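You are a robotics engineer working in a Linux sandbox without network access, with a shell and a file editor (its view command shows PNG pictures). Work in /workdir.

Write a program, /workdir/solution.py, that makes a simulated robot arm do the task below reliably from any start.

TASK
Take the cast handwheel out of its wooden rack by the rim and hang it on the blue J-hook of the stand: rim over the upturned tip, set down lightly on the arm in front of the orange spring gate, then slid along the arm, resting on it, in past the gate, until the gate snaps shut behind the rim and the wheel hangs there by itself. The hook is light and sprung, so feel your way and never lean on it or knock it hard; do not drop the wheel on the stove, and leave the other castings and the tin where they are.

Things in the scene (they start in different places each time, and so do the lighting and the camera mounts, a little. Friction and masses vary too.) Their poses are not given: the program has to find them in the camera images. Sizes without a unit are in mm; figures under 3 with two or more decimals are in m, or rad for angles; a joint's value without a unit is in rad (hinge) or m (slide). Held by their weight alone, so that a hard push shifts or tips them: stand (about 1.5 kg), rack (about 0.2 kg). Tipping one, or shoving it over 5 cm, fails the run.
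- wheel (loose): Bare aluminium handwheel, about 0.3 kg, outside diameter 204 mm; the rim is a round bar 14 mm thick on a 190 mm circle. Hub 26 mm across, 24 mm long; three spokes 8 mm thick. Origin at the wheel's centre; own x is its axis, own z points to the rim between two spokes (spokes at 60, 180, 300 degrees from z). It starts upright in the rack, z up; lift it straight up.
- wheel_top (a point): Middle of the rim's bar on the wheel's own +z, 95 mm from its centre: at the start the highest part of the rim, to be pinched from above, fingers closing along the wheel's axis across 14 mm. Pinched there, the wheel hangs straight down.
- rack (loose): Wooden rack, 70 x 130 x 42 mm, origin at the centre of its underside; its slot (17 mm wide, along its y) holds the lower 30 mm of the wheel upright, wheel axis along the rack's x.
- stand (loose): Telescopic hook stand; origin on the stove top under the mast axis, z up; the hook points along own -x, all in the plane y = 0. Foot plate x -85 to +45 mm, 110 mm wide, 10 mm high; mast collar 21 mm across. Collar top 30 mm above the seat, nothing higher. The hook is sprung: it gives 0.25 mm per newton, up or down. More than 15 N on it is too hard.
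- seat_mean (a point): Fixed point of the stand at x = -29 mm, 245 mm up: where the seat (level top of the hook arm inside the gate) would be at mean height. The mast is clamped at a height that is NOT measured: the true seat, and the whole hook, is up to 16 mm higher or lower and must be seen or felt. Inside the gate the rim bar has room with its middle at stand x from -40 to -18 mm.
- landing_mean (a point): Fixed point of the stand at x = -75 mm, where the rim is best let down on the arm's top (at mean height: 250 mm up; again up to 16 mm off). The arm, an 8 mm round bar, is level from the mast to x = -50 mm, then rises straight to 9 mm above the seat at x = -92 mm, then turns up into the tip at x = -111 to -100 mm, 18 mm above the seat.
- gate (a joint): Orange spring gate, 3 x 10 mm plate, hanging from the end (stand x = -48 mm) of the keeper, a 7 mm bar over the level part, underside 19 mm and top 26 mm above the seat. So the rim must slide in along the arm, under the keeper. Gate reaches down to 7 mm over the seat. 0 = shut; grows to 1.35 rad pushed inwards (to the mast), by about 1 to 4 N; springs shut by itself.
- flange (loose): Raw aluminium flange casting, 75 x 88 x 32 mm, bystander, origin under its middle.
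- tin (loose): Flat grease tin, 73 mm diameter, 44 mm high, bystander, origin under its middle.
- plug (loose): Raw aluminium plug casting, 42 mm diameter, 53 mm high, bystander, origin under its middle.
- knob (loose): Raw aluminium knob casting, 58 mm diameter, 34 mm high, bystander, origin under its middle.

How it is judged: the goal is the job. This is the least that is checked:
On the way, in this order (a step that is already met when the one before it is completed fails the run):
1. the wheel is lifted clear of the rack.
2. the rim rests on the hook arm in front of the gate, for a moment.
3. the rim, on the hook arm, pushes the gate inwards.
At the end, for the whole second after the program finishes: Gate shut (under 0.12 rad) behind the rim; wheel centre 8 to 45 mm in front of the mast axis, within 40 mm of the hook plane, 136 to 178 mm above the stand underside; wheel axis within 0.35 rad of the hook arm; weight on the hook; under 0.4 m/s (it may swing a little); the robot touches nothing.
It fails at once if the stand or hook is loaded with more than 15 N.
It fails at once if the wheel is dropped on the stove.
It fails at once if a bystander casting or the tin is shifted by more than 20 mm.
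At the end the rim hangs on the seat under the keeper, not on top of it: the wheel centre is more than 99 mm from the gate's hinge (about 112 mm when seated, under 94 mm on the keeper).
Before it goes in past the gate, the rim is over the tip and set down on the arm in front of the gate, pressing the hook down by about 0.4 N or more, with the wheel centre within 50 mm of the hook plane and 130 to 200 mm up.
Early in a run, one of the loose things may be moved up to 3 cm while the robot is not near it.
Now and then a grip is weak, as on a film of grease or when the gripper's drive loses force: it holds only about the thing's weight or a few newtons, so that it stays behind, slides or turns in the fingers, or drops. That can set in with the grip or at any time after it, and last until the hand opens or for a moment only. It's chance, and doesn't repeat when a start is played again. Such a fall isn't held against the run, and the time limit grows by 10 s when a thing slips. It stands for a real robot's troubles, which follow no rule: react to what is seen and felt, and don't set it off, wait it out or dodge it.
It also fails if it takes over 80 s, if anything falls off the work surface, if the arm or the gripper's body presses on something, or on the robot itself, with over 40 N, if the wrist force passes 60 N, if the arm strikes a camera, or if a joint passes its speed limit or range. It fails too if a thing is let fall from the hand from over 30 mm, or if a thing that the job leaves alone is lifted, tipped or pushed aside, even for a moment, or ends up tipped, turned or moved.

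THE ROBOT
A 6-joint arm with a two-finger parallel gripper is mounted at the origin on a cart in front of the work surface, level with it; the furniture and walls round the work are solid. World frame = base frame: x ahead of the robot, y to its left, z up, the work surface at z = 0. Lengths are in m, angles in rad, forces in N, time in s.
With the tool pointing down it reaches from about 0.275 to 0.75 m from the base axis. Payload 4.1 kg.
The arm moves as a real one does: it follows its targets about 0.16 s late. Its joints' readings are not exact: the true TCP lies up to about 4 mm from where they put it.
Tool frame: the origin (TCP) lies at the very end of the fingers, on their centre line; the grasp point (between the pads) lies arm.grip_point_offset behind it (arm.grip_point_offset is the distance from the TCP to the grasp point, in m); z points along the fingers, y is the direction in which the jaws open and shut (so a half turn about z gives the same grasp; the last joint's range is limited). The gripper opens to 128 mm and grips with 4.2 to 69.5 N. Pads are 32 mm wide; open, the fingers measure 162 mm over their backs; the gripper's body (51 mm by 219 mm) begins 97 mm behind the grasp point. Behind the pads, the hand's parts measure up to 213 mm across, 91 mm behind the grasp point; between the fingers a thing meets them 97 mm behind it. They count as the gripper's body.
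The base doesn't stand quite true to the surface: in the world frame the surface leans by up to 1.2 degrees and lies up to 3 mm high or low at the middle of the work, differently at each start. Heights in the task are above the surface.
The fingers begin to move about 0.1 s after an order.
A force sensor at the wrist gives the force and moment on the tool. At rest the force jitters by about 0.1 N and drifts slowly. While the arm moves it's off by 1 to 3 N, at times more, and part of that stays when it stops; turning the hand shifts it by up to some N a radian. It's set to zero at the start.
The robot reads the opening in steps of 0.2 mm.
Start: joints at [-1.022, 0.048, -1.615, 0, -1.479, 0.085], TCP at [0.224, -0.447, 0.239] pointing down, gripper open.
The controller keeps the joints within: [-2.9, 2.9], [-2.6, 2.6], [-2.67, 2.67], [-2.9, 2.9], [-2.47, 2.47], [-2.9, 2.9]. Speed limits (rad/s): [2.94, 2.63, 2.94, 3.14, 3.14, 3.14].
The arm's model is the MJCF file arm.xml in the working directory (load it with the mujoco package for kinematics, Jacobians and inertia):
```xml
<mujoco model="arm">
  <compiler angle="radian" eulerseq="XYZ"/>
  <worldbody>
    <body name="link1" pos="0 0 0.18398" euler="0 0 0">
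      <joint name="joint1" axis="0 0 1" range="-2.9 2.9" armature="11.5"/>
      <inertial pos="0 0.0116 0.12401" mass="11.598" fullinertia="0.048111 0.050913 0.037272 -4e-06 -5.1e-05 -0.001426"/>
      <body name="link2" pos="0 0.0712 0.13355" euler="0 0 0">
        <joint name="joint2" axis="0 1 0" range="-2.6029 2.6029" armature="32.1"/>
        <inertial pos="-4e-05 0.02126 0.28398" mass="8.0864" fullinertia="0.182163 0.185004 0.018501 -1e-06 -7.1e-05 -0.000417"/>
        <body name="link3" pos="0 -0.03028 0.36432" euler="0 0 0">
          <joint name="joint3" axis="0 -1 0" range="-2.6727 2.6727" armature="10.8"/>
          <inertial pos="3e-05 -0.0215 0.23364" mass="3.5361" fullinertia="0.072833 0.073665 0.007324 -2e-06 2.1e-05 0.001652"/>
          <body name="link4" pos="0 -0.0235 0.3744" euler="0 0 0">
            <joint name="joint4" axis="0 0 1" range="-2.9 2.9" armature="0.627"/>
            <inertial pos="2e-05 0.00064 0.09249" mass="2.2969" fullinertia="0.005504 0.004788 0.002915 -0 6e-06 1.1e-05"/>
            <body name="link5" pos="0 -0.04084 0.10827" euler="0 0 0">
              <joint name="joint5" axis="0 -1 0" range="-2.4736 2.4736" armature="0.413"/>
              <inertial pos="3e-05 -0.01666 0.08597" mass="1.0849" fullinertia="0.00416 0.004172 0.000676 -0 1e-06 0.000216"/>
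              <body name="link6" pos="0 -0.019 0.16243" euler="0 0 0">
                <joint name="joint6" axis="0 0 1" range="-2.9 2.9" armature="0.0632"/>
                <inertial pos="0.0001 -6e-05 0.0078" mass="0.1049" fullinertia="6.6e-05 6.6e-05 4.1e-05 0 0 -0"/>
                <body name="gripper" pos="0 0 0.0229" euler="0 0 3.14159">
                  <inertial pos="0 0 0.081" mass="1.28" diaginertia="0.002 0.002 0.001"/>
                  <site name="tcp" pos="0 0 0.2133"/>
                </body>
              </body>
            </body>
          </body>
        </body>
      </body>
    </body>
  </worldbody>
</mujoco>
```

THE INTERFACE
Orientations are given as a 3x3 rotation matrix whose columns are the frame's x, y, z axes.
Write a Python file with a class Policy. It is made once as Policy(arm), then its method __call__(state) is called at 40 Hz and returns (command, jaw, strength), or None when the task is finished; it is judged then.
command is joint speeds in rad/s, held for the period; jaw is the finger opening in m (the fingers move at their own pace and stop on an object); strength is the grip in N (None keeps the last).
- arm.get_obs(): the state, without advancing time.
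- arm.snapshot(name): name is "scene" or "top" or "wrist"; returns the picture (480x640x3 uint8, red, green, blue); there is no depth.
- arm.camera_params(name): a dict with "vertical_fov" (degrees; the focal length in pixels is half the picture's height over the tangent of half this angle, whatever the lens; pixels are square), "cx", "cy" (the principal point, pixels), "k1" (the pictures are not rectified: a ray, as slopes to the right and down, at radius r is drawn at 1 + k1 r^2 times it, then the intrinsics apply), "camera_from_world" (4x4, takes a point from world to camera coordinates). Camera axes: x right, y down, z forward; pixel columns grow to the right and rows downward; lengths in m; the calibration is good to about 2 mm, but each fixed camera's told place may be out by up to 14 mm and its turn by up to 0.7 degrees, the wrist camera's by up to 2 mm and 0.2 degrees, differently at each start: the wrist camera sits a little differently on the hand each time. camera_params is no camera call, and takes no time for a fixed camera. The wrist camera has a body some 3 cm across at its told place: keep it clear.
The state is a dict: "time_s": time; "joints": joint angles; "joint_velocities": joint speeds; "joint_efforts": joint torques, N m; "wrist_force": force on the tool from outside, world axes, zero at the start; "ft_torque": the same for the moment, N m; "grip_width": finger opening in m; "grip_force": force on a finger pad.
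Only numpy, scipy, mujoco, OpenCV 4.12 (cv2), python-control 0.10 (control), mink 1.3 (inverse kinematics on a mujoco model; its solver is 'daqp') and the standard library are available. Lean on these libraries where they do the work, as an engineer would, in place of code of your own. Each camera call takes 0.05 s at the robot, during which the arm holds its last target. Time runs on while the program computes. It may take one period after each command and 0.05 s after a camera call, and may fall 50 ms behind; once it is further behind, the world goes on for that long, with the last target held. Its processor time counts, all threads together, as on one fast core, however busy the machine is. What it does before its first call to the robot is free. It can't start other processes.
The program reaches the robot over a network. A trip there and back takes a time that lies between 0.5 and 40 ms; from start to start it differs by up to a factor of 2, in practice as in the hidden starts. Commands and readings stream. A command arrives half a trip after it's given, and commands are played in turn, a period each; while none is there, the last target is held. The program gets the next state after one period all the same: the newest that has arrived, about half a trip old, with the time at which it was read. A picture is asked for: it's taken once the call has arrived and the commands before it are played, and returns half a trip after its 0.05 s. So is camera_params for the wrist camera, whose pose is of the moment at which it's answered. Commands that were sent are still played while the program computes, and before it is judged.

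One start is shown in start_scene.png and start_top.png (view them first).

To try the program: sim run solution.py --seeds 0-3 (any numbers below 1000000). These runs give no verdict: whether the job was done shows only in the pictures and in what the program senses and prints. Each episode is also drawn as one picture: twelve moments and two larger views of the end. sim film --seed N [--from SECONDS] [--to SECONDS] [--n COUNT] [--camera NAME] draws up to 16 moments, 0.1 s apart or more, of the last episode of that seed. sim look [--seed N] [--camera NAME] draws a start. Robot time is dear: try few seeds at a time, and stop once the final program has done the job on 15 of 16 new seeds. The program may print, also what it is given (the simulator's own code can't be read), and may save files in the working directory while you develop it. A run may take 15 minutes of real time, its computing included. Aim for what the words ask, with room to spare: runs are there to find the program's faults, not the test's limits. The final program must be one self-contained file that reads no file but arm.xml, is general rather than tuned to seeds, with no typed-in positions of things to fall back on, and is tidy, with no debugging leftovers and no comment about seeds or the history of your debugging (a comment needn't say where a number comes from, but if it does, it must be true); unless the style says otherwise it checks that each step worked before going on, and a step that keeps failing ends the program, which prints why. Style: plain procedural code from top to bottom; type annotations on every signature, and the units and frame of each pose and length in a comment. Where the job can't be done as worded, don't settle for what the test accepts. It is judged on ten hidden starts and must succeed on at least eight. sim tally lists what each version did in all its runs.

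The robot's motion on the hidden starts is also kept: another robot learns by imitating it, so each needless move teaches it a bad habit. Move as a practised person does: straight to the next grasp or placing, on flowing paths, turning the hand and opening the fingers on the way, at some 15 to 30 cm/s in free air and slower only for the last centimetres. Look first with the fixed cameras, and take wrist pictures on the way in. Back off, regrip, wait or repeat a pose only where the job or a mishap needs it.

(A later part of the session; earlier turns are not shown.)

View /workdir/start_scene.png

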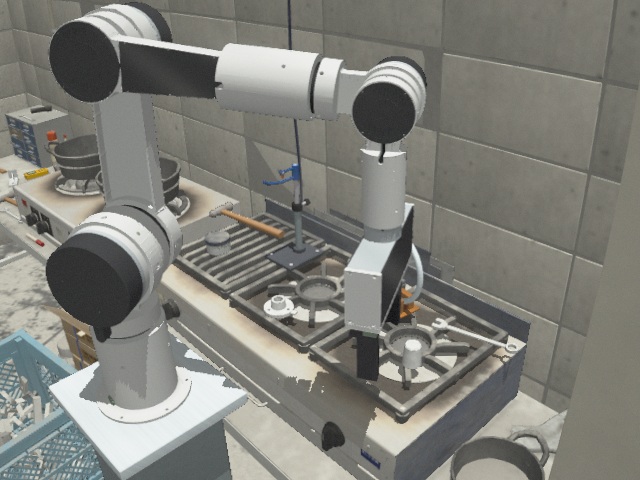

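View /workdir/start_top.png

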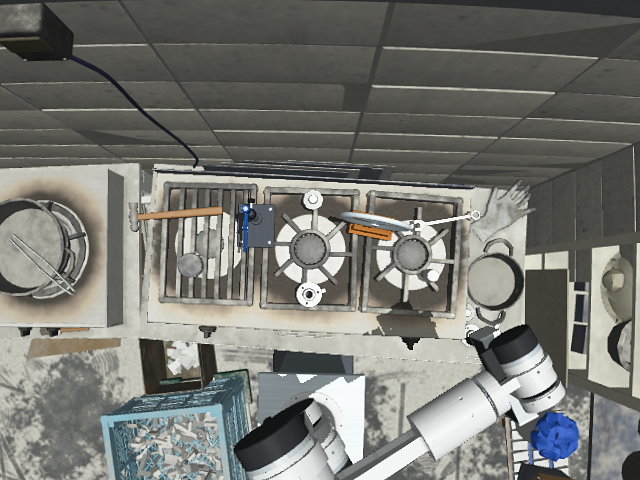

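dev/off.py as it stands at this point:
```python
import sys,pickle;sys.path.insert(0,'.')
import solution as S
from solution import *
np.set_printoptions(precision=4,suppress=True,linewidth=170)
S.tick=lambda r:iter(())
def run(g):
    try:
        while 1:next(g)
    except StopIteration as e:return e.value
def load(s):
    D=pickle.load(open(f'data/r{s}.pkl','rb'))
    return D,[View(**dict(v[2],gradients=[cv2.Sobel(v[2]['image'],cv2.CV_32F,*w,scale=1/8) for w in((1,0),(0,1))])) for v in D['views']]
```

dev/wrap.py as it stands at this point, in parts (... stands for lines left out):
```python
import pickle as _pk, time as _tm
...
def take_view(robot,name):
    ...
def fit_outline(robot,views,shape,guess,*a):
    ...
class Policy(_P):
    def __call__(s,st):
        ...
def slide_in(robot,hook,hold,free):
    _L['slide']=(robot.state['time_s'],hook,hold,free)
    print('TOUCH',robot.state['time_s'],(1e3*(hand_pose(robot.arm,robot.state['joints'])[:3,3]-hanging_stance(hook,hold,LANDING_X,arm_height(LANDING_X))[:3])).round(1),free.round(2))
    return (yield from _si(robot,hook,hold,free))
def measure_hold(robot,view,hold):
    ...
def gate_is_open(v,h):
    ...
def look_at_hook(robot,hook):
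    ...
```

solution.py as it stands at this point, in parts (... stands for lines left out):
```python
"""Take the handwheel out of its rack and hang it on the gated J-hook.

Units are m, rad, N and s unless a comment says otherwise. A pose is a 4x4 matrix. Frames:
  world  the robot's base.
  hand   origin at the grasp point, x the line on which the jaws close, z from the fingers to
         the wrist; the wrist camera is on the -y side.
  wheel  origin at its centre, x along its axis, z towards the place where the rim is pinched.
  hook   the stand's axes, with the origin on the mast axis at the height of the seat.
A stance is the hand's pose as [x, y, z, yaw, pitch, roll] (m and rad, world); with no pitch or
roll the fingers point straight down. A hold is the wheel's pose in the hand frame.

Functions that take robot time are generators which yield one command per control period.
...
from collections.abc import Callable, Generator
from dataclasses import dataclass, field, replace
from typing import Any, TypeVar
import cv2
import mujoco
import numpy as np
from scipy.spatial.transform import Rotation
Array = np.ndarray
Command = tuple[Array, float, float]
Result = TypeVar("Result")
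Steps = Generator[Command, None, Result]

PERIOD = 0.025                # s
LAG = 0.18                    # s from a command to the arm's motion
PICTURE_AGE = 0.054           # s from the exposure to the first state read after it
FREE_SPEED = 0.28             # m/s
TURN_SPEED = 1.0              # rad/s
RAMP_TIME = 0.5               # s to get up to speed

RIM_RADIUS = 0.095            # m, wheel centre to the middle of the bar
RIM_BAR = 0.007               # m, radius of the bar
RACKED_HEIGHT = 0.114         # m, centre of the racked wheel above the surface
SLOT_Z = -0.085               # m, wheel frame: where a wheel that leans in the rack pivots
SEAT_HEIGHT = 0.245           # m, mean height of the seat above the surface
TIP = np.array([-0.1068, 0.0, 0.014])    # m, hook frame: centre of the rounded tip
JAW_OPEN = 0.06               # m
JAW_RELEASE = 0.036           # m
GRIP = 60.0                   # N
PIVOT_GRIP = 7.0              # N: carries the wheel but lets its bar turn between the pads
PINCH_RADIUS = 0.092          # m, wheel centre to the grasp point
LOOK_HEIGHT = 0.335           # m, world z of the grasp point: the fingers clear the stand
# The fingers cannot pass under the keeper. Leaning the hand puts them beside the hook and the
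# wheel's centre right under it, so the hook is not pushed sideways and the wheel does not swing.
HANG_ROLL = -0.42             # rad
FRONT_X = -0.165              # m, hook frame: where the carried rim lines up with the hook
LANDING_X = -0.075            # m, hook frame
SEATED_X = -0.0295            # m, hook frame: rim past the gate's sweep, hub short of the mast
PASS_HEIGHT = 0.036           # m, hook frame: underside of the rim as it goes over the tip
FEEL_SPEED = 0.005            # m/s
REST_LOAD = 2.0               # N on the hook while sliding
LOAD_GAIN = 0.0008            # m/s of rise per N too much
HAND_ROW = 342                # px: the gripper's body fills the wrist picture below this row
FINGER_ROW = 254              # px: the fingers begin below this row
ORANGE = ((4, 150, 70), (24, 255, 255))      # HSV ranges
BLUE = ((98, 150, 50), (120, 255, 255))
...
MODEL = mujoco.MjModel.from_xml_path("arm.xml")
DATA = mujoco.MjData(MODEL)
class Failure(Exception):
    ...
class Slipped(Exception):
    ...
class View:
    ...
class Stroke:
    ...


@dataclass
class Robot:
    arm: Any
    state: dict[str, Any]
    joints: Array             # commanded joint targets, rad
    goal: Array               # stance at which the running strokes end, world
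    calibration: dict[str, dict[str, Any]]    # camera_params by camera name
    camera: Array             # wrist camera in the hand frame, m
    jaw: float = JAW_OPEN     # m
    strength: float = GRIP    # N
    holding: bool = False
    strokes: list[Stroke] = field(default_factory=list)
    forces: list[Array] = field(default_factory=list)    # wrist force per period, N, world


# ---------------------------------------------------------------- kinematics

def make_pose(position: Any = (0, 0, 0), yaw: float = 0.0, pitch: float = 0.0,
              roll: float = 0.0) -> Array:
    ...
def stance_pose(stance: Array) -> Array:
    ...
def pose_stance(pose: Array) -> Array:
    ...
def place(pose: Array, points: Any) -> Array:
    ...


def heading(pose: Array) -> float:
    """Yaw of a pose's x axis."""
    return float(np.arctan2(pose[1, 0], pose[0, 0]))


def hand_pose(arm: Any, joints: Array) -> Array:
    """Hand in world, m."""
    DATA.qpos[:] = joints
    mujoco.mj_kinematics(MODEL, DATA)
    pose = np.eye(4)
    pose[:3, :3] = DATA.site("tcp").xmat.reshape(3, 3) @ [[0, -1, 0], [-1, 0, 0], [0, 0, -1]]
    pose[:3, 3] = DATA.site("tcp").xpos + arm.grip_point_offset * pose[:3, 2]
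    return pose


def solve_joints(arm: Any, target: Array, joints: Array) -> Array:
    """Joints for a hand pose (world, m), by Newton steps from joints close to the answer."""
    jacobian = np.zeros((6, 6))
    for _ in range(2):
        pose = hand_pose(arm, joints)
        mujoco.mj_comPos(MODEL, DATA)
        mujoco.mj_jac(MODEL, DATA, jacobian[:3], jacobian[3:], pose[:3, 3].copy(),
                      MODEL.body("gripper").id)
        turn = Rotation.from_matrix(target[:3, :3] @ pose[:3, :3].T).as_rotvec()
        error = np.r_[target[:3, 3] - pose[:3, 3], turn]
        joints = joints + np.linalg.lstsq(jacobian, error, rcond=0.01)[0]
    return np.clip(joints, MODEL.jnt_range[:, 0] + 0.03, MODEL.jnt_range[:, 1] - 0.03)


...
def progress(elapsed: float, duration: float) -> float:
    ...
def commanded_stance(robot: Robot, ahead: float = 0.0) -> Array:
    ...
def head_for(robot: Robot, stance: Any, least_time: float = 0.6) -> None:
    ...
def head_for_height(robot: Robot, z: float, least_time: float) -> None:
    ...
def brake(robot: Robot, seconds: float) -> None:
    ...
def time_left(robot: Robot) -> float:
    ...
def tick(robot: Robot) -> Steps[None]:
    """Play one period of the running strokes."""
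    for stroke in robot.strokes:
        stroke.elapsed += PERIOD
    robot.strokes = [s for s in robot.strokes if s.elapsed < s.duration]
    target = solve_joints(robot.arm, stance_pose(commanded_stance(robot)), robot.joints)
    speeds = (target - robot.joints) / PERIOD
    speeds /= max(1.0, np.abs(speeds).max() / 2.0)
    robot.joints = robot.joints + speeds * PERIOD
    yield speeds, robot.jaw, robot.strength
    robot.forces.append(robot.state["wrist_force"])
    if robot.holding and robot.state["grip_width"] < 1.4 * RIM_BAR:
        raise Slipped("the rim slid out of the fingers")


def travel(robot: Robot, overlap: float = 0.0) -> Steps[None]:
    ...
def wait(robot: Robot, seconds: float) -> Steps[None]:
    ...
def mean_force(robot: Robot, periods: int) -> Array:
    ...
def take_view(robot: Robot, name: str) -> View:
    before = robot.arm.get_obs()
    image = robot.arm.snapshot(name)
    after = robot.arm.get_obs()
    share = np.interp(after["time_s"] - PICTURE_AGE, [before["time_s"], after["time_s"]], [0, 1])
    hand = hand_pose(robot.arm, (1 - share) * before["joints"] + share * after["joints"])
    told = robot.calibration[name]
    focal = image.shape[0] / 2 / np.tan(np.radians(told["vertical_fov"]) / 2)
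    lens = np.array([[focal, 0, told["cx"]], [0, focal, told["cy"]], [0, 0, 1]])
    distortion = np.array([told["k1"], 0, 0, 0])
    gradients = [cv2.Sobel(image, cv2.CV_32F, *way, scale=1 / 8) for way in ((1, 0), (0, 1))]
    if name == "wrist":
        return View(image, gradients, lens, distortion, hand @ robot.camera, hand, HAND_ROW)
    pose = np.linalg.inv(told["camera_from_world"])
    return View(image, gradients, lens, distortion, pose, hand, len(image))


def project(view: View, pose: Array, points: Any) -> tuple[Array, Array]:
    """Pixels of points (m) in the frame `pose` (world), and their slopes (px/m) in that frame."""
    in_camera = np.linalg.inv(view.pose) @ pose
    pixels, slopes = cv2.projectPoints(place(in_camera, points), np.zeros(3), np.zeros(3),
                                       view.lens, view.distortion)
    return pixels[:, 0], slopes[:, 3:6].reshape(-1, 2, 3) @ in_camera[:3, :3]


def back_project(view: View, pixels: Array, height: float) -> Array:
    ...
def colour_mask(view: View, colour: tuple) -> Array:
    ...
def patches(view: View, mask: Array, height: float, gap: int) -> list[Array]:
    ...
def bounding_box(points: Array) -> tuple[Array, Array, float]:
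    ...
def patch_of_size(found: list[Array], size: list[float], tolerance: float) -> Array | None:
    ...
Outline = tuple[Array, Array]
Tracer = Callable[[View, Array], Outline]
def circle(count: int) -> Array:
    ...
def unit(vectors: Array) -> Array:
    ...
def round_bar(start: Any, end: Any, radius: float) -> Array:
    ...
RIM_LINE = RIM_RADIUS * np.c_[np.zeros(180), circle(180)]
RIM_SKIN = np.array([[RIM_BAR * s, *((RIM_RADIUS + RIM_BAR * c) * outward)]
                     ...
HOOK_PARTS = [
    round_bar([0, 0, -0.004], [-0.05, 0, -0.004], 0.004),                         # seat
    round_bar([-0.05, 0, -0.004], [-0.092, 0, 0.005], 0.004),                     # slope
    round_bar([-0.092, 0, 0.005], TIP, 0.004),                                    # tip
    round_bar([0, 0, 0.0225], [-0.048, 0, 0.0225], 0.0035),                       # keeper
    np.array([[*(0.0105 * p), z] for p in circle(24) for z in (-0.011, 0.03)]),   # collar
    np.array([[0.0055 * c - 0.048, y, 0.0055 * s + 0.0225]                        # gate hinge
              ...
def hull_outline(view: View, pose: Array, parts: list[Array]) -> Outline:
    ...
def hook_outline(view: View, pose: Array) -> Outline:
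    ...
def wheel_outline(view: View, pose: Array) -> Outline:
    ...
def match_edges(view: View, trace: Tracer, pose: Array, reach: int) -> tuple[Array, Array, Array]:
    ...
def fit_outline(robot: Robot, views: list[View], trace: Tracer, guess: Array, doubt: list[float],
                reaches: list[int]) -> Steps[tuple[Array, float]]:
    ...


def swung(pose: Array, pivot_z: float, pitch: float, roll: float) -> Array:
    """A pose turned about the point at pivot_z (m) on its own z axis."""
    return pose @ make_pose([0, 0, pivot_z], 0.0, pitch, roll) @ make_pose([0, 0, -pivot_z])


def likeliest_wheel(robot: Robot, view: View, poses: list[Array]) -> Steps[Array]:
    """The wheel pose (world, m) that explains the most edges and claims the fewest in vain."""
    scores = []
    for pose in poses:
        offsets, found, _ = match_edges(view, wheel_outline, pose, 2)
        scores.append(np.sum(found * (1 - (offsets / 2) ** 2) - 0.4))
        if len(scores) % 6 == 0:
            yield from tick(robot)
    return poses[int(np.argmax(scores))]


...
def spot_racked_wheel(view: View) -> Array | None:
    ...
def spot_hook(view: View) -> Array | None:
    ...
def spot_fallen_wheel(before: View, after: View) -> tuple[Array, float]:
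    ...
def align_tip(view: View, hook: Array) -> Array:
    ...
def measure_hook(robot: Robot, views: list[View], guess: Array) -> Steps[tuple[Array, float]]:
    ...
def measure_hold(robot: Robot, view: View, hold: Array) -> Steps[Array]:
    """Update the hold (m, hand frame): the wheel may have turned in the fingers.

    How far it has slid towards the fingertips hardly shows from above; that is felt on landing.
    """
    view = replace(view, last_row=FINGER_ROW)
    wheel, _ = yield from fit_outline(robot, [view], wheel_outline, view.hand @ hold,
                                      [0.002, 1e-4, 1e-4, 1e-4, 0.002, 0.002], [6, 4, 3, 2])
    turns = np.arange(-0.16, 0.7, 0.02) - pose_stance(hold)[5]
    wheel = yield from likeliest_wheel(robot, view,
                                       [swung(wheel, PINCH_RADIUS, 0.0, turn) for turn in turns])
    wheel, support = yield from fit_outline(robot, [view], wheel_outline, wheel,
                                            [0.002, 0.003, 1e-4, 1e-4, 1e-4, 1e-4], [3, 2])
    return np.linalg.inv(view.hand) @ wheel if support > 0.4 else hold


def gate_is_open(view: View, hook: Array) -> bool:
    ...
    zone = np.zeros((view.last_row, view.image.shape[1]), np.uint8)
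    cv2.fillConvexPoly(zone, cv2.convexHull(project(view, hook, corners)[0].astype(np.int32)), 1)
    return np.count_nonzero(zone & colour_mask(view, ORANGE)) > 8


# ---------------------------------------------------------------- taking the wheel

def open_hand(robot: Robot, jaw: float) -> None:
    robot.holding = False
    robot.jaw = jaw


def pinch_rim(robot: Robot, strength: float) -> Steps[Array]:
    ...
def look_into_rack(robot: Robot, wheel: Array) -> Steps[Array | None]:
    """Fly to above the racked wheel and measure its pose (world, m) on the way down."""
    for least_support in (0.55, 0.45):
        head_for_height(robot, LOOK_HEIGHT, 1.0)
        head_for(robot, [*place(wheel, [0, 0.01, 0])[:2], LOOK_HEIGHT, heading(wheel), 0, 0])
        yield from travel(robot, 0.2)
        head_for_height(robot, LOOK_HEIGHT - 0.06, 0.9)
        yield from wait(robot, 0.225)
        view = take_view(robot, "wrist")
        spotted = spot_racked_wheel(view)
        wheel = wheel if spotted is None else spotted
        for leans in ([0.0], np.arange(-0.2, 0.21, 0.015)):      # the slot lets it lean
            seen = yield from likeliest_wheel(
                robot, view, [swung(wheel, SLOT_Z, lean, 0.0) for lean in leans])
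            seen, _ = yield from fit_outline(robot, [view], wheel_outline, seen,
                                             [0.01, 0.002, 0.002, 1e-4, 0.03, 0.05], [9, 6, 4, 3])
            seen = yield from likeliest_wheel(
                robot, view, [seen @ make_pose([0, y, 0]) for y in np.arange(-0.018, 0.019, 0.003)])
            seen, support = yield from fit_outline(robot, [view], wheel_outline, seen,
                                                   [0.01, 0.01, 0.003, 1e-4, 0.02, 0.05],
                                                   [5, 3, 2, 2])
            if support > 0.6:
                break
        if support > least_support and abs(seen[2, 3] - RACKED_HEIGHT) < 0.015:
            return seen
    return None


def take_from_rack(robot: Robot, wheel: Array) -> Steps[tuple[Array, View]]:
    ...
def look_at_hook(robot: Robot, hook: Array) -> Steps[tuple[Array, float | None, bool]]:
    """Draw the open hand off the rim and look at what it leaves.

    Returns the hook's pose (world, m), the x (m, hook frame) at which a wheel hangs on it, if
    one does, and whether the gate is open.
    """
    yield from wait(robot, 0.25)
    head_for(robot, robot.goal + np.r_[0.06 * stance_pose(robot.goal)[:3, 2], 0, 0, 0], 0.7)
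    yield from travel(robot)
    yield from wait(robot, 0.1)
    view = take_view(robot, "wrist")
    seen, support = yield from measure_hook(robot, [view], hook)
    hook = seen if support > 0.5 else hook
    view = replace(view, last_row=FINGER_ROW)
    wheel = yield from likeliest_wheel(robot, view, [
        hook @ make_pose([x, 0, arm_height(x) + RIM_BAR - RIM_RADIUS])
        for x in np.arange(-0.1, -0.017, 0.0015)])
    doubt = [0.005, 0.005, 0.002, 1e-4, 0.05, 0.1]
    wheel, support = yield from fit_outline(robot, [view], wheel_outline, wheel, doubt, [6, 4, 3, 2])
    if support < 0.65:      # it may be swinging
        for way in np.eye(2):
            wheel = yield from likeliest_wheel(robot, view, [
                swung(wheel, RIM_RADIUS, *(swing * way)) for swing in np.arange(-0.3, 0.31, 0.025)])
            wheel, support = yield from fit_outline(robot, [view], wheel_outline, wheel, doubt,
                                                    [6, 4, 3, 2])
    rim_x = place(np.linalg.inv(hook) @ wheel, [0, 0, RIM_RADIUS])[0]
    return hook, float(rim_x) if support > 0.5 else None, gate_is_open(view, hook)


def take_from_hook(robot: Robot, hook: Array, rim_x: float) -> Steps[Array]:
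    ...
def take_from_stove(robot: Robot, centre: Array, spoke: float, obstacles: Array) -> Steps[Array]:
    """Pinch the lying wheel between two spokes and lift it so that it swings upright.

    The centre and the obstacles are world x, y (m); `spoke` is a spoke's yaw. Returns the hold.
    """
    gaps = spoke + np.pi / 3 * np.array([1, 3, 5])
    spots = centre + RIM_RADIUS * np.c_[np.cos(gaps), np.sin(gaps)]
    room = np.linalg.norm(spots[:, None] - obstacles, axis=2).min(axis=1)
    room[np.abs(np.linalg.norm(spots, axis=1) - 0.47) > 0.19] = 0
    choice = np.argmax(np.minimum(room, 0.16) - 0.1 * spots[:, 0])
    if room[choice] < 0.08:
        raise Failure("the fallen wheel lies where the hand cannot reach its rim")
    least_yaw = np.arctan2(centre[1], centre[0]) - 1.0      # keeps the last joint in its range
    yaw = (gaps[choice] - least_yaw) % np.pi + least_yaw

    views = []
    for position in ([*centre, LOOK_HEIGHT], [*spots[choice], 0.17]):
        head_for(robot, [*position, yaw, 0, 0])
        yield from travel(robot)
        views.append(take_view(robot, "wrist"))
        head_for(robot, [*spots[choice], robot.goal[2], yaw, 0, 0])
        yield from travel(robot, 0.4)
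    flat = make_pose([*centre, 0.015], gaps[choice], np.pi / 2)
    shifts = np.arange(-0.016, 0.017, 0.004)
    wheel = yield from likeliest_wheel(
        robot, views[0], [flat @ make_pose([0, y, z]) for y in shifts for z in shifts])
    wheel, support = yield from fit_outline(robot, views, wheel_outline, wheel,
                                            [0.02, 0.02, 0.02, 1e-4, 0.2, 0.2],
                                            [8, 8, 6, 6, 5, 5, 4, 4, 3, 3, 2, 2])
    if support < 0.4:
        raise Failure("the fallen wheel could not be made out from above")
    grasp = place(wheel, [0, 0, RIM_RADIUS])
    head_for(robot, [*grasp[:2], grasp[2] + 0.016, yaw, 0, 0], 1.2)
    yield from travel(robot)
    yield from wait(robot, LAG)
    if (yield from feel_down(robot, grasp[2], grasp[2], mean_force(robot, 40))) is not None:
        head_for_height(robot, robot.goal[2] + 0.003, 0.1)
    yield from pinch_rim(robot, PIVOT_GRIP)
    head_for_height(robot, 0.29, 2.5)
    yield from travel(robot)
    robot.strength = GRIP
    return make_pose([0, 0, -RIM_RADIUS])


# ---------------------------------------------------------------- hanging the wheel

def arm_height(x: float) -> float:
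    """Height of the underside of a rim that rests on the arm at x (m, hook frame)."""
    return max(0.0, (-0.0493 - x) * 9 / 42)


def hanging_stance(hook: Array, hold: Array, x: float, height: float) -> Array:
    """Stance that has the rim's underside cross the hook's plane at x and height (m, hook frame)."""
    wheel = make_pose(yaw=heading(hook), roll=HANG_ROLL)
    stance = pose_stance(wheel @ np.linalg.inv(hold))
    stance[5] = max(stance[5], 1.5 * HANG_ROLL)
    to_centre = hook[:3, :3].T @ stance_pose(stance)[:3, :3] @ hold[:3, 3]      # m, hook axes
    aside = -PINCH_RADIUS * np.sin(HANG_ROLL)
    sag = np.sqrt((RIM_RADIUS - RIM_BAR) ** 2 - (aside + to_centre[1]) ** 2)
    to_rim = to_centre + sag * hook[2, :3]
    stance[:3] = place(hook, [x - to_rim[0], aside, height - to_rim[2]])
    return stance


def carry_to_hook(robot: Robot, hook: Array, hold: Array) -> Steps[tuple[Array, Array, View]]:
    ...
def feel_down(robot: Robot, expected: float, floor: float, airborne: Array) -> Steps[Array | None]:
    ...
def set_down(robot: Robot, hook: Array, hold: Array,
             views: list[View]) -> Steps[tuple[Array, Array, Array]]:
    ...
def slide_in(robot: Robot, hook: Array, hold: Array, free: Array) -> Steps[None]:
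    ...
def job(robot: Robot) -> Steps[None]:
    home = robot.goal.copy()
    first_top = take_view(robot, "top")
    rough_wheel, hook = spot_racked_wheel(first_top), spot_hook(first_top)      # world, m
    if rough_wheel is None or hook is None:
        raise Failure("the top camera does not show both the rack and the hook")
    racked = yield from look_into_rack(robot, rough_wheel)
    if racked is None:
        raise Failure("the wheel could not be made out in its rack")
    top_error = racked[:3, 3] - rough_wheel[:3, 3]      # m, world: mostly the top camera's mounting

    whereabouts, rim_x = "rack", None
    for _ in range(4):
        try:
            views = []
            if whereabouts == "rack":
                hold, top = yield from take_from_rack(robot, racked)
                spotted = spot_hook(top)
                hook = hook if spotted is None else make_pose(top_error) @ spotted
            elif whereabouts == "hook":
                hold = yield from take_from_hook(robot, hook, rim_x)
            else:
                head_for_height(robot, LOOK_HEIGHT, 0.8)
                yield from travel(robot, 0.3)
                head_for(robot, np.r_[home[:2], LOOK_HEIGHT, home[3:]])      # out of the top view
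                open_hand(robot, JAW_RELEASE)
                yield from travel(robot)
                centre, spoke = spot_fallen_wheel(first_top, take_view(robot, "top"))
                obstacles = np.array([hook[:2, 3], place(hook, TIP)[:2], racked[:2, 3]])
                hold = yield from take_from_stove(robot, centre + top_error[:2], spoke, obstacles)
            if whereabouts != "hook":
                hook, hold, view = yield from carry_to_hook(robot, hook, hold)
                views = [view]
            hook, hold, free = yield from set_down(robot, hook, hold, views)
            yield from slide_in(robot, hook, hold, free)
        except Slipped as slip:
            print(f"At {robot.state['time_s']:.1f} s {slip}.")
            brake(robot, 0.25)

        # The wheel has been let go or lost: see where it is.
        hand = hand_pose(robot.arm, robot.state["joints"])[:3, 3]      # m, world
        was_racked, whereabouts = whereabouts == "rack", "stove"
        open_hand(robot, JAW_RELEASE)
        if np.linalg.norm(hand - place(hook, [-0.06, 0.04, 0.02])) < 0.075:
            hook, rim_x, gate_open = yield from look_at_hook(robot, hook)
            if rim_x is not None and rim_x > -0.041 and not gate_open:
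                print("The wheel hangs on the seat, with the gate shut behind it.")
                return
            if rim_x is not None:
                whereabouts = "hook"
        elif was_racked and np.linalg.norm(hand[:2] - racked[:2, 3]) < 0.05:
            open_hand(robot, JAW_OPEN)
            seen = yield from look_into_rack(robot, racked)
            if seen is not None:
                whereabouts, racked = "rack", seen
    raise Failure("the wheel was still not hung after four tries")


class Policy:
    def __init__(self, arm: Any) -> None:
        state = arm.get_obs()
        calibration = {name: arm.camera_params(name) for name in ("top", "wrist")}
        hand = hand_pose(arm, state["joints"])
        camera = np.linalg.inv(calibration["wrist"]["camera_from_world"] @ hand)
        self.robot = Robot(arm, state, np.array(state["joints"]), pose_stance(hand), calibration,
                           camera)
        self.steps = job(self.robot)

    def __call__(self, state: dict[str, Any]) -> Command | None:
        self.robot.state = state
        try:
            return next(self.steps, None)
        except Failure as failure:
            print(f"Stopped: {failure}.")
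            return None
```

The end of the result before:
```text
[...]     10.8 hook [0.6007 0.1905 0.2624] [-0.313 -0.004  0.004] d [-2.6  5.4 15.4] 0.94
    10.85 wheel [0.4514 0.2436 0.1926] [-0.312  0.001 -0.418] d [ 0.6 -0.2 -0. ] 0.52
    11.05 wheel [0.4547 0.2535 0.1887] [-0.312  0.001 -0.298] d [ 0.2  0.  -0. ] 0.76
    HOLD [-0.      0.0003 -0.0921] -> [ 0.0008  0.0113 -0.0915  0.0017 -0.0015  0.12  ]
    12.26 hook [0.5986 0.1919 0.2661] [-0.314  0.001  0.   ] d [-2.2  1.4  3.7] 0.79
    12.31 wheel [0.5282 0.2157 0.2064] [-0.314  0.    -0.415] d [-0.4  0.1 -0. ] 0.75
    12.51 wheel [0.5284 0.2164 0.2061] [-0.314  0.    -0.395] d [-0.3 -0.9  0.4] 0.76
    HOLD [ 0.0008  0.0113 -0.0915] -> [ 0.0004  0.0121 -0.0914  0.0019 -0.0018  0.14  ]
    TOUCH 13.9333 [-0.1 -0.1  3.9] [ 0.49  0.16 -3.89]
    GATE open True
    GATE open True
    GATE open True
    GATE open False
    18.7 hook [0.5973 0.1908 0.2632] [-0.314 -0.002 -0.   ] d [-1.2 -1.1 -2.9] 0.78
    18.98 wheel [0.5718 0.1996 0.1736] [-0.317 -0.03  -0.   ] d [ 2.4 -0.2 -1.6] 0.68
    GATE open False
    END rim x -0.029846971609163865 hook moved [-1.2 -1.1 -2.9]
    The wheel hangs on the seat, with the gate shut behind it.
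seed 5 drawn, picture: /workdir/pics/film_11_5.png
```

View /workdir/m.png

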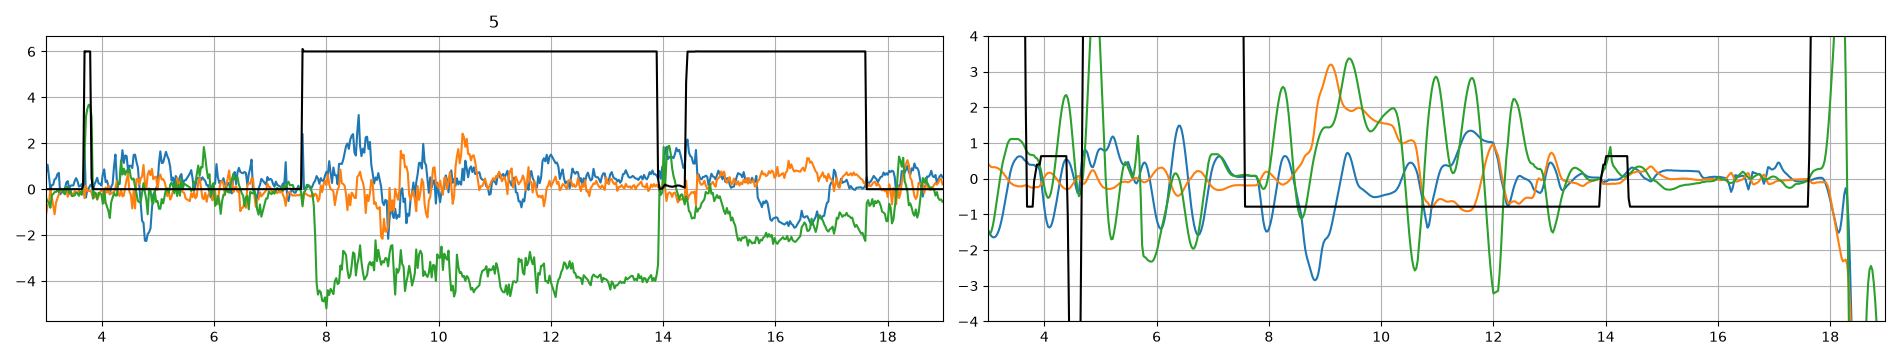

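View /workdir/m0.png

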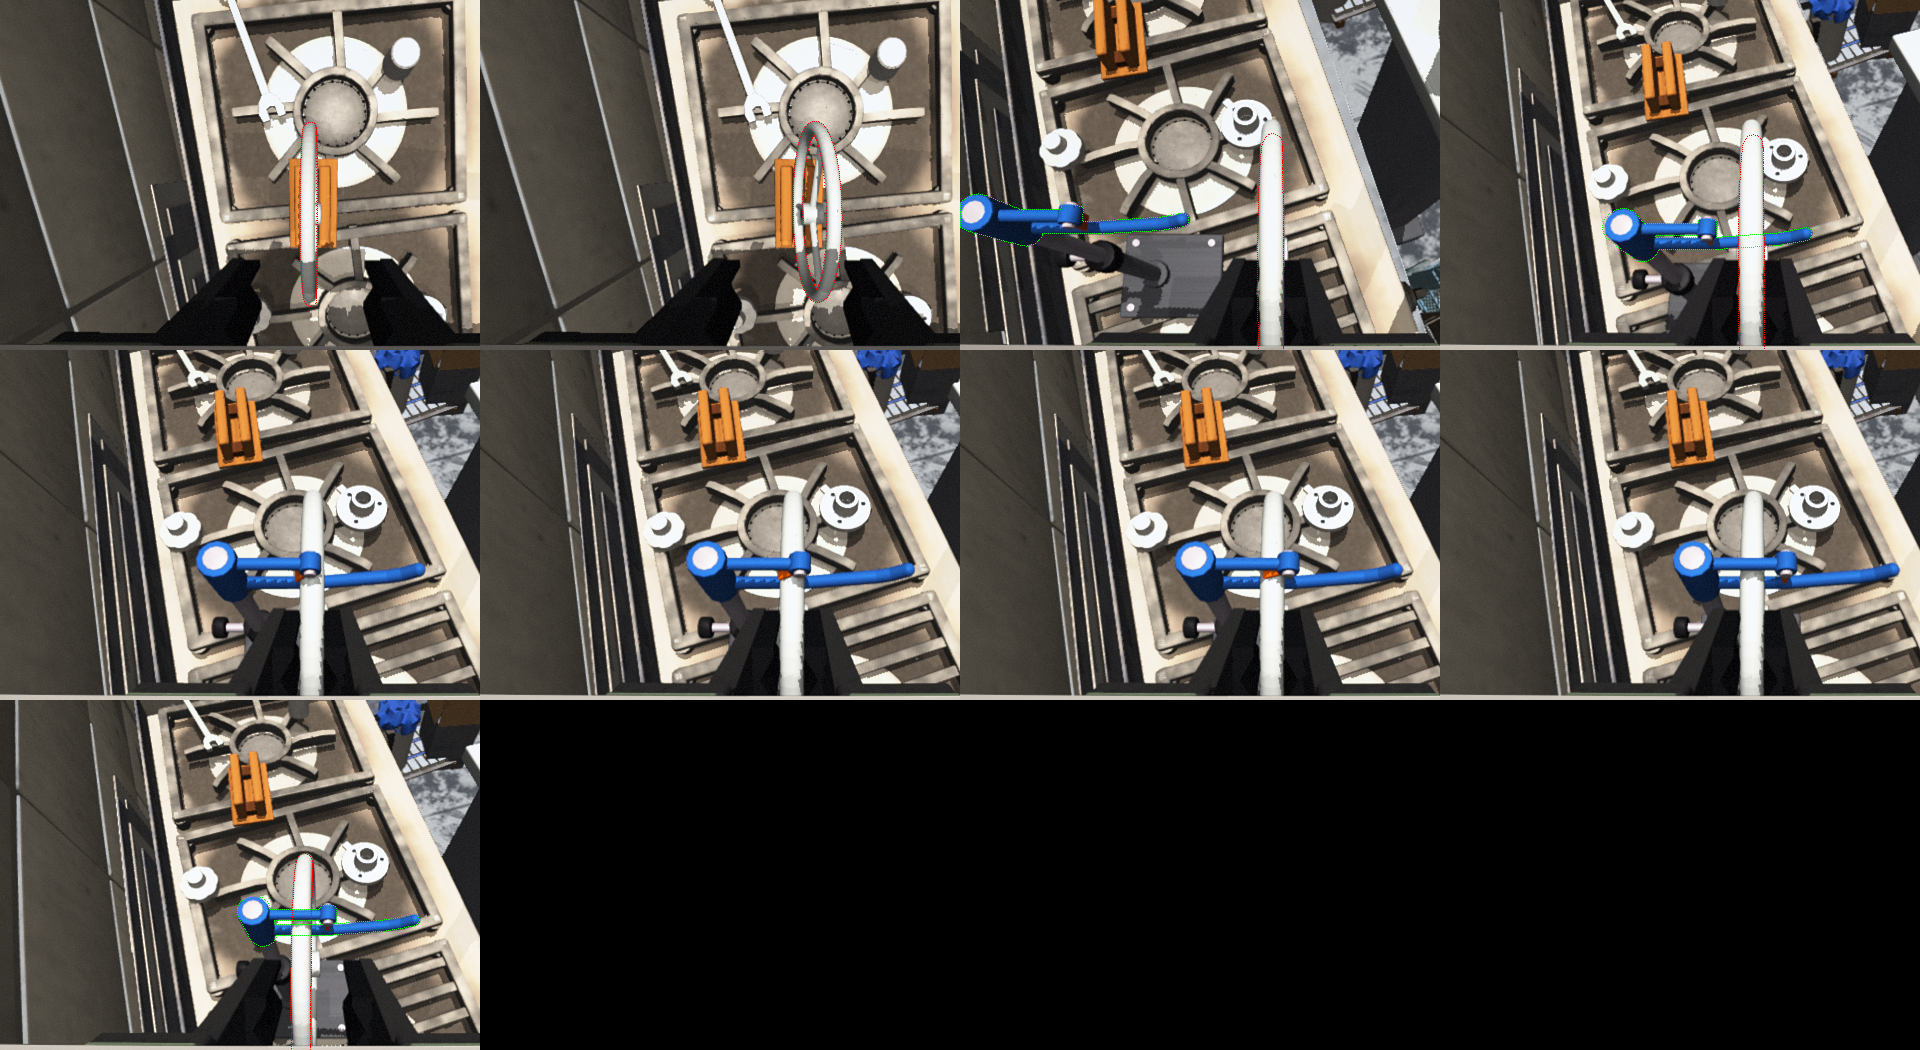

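```bash
cd /workdir; cat > dev/g.py <<'E'
from off import *
import matplotlib;matplotlib.use('Agg');import matplotlib.pyplot as plt
fig,ax=plt.subplots(6,3,figsize=(18,15))
for a,s in zip(ax,(2,3,4,5,6,7)):
    D,V=load(s);L=D['log'];print(s,'elbow max',max(l[0]['joints'][2] for l in L))
    for j,i in enumerate([f[0] for f in D['fits'] if f[1]=='hook'][:2]):
        v=replace(V[i],last_row=254);w,_=run(fit_outline(None,[v],wheel_outline,v.hand@make_pose([0,0,-.093]),[.002,1e-4,1e-4,1e-4,.002,.002],[6,4,3,2]))
        T=np.arange(-.16,.7,.01);A=[]
        for t in T:
            o,f,m=match_edges(v,wheel_outline,swung(w,.092,0,t),2);e=f*(1-(o/2)**2);k=np.abs(m[:,0])<.8*np.linalg.norm(m[:,:3],axis=1)
            A.append([(e-.4).sum(),(e-.25).sum()+3*(e-.25)[k].sum(),30*e[k].mean()])
        a[j].plot(T,A);a[j].grid()
    t=np.array([l[0]['time_s'] for l in L]);M=[]
    for l in L:
        R=l[2][:3,:3];m=l[0]['ft_torque']-np.cross(-.1*R[:,2],[0,0,-12.55])-np.cross(-.295*R[:,2],l[0]['wrist_force']);M.append(m@R[:,0])
    a[2].plot(t,np.convolve(M,np.ones(10)/10,'same'));a[2].grid()
plt.tight_layout();plt.savefig('m.png')
E
python dev/g.py
```

View /workdir/m.png

```text
2 elbow max -1.0598562902358186
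3 elbow max -0.8442232450119825
4 elbow max -0.921709450052918
5 elbow max -0.1188331892823127
6 elbow max -1.0217798361896262
7 elbow max -0.8800397757594781
```

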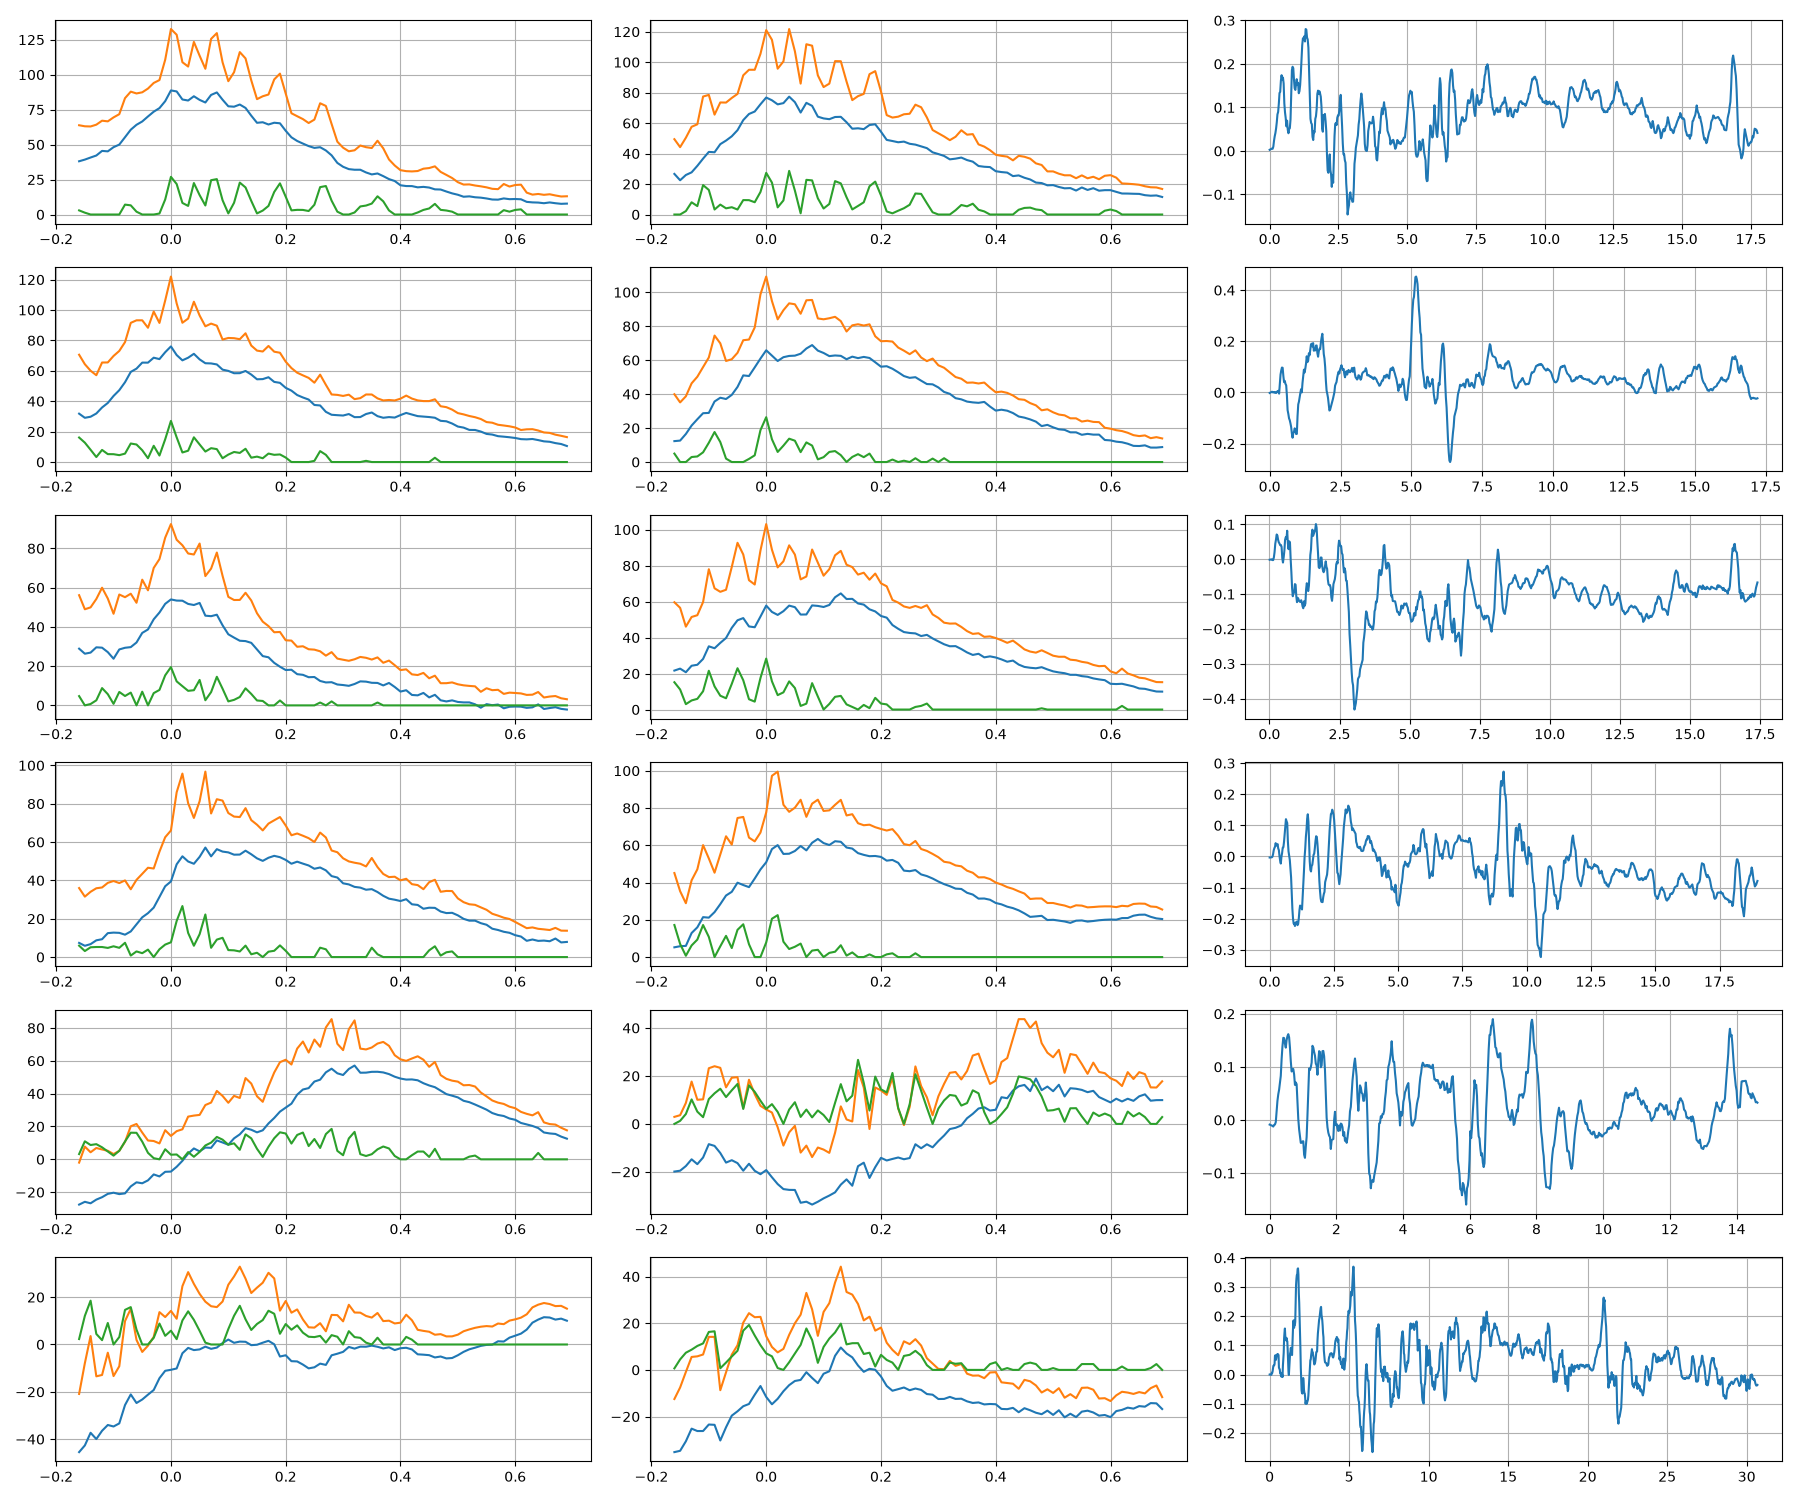

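```bash
cd /workdir; cat dev/ed.py - > dev/edit4.py <<'E'
import re
def between(a,b,new): i=s.index(a);rep(s[i:s.index(b,i)],new)
rep('''the wrist; the wrist camera is on the -y side.''','''the wrist; the wrist camera is on the -y side, or on the +y side if `side` is -1.''')
between('    goal: Array               # stance','    jaw: float','''    calibration: dict[str, dict[str, Any]]    # camera_params by camera name
    camera: Array             # wrist camera in the tool frame, m
    goal: Array               # stance at which the running strokes end, world
    side: int = 1             # which way round the hand is used: it leans towards side * y
''')
between('def hand_pose','def solve_joints','''def tool_pose(joints: Array) -> Array:
    """Tool in world, m."""
    DATA.qpos[:] = joints
    mujoco.mj_kinematics(MODEL, DATA)
    pose = np.eye(4)
    pose[:3] = np.c_[DATA.site("tcp").xmat.reshape(3, 3), DATA.site("tcp").xpos]
    return pose


def hand_pose(robot: Robot, joints: Array) -> Array:
    """Hand in world, m."""
    return tool_pose(joints) @ make_pose([0, 0, -robot.arm.grip_point_offset],
                                         yaw=-robot.side * np.pi / 2, roll=np.pi)


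''')
rep('def solve_joints(arm: Any','def solve_joints(robot: Robot');rep('hand_pose(arm, joints)','hand_pose(robot, joints)')
s=s.replace('solve_joints(robot.arm','solve_joints(robot').replace('hand_pose(robot.arm','hand_pose(robot')
rep('''    hand = hand_pose(robot, (1 - share) * before["joints"] + share * after["joints"])
''','''    joints = (1 - share) * before["joints"] + share * after["joints"]
''')
between('    if name == "wrist":','def project','''    if name == "wrist":
        pose, last_row = tool_pose(joints) @ robot.camera, HAND_ROW
    else:
        pose, last_row = np.linalg.inv(told["camera_from_world"]), len(image)
    return View(image, gradients, lens, distortion, pose, hand_pose(robot, joints), last_row)


''')
between('        hand = hand_pose(arm, state','        self.steps','''        joints = np.array(state["joints"])
        camera = np.linalg.inv(calibration["wrist"]["camera_from_world"] @ tool_pose(joints))
        self.robot = Robot(arm, state, joints, calibration, camera, np.zeros(6))
''')
rep('    home = robot.goal.copy()\n','')
rep('''    racked = yield from look_into_rack(robot, rough_wheel)
''','''    # A hand that leans away from the base at the hook can be out of the arm's reach.
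    robot.side = 1 if hook[:2, 1] @ hook[:2, 3] < 0.08 else -1
    home = pose_stance(hand_pose(robot, robot.joints))      # world
    robot.goal = home.copy()
    racked = yield from look_into_rack(robot, rough_wheel)
''')
s=s.replace('hanging_stance(hook: Array','hanging_stance(robot: Robot, hook: Array');s=re.sub(r'hanging_stance\((hook|seen),',r'hanging_stance(robot, \1,',s)
rep('roll=HANG_ROLL)','roll=-robot.side * HANG_ROLL)');rep('HANG_ROLL = -0.42 ','HANG_ROLL = 0.42  ')
rep('max(stance[5], 1.5 * HANG_ROLL)','np.clip(stance[5], -1.4 * HANG_ROLL, 1.4 * HANG_ROLL)')
rep('aside = -PINCH_RADIUS * np.sin(HANG_ROLL)','aside = robot.side * PINCH_RADIUS * np.sin(HANG_ROLL)      # m, hook y of the grasp point')
rep('''        head_for(robot, [*place(wheel, [0, 0.01, 0])[:2], LOOK_HEIGHT, heading(wheel), 0, 0])
''','''        above = place(wheel, [0, 0.01 * robot.side, 0])[:2]      # m, world: the whole rim in view
        head_for(robot, [*above, LOOK_HEIGHT, heading(wheel), 0, 0])
''')
rep('[-0.06, 0.04, 0.02]','[-0.06, 0.04 * robot.side, 0.02]')
rep('''    least_yaw = np.arctan2(centre[1], centre[0]) - 1.0      # keeps the last joint in its range
''','''    # Of the two yaws that give this pinch, take the one within the last joint's range.
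    least_yaw = np.arctan2(centre[1], centre[0]) + 0.55 * robot.side - np.pi / 2
''')
rep('TURN_SPEED = 1.0 ','TURN_SPEED = 1.4 ')
between('def likeliest_wheel','        if len(scores) % 6','''def likeliest_wheel(robot: Robot, view: View, poses: list[Array],
                    favour: Array | float = 0.0) -> Steps[Array]:
    """The wheel pose (world, m) that explains the most edges and claims the fewest in vain.

    `favour` is each pose's head start, in edge points.
    """
    scores = []
    for pose in poses:
        offsets, found, motion = match_edges(view, wheel_outline, pose, 2)
        # Seen edge on, only the few points at the rim's ends tell where it is in its own plane.
        weights = np.where(np.abs(unit(motion[:, :3])[:, 0]) < 0.8, 4, 1)
        scores.append(weights @ (found * (1 - (offsets / 2) ** 2) - 0.25))
''')
rep('np.argmax(scores))','np.argmax(np.array(scores) + favour))')
between('    turns = np.arange(-0.16','    wheel, support = yield','''    turns = robot.side * np.arange(-0.12, 0.62, 0.015) - pose_stance(hold)[5]
    wheel = yield from likeliest_wheel(robot, view,
                                       [swung(wheel, PINCH_RADIUS, 0.0, turn) for turn in turns],
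                                       15.0 * (np.abs(turns) < 0.025))
''')
rep('FRONT_X = -0.165','FRONT_X = -0.162')
rep('''    yield from pinch_rim(robot, PIVOT_GRIP)''','''    hand = yield from pinch_rim(robot, PIVOT_GRIP)''')
rep('    return make_pose([0, 0, -RIM_RADIUS])\n','    return make_pose([0, 0, grasp[2] - hand[2, 3] - RIM_RADIUS])\n')
E
python dev/edit4.py; sed -i 's/robot\.arm,/robot,/; s/hanging_stance(hook/hanging_stance(robot,hook/' dev/wrap.py
cat > dev/h.py <<'E'
from off import *
from types import SimpleNamespace as N
I=[]
for s in(2,3,4,5,6,7):
    D,V=load(s)
    for i in [f[0] for f in D['fits'] if f[1]=='hook'][:2]:
        v=V[i];h=run(measure_hold(N(side=1),v,make_pose([0,0,-.093 if s<7 else -.097])));print(s,pose_stance(h))
        im=cv2.resize(v.image[100:350,285:335,::-1],None,fx=3,fy=3);p=v.hand@h
        for u in project(v,p,wheel_outline(v,p)[0])[0]:cv2.circle(im,tuple(((u-[285,100])*3+1).round().astype(int).tolist()),0,(0,0,255))
        I.append(im)
cv2.imwrite('m.png',np.hstack(I))
print([ (l[0]['time_s'],l[2][2,3]) for l in D['log'] if 16.6<l[0]['time_s']<16.7],place(D['fits'][2][3],[0,0,.095]))
E
python dev/h.py
```

View /workdir/m.png

```text
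2 [ 0.0002  0.0003 -0.093  -0.0005  0.0002  0.    ]
2 [ 0.0001  0.0001 -0.093  -0.0003  0.0005  0.    ]
3 [ 0.0008 -0.0002 -0.093   0.0023 -0.002   0.    ]
3 [ 0.0008  0.     -0.093   0.0011 -0.0013  0.    ]
4 [ 0.      0.0001 -0.093  -0.0017  0.0012  0.    ]
4 [ 0.0004  0.0002 -0.093  -0.0019  0.0024  0.    ]
5 [ 0.0008  0.0016 -0.093   0.0018 -0.0015  0.015 ]
5 [ 0.0004  0.0014 -0.093   0.0017 -0.0016  0.015 ]
6 [-0.0001  0.0286 -0.0885  0.0006 -0.0004  0.315 ]
6 [ 0.0003  0.0399 -0.0839 -0.0002  0.0002  0.45  ]
7 [ 0.0012  0.0025 -0.097   0.0002  0.0001  0.015 ]
7 [ 0.     0.    -0.097  0.     0.     0.   ]
[(16.625, np.float64(0.012169656862303334)), (16.65, np.float64(0.012131307519484867)), (16.675, np.float64(0.012111022618366002))] [ 0.2806 -0.0005  0.0117]
```

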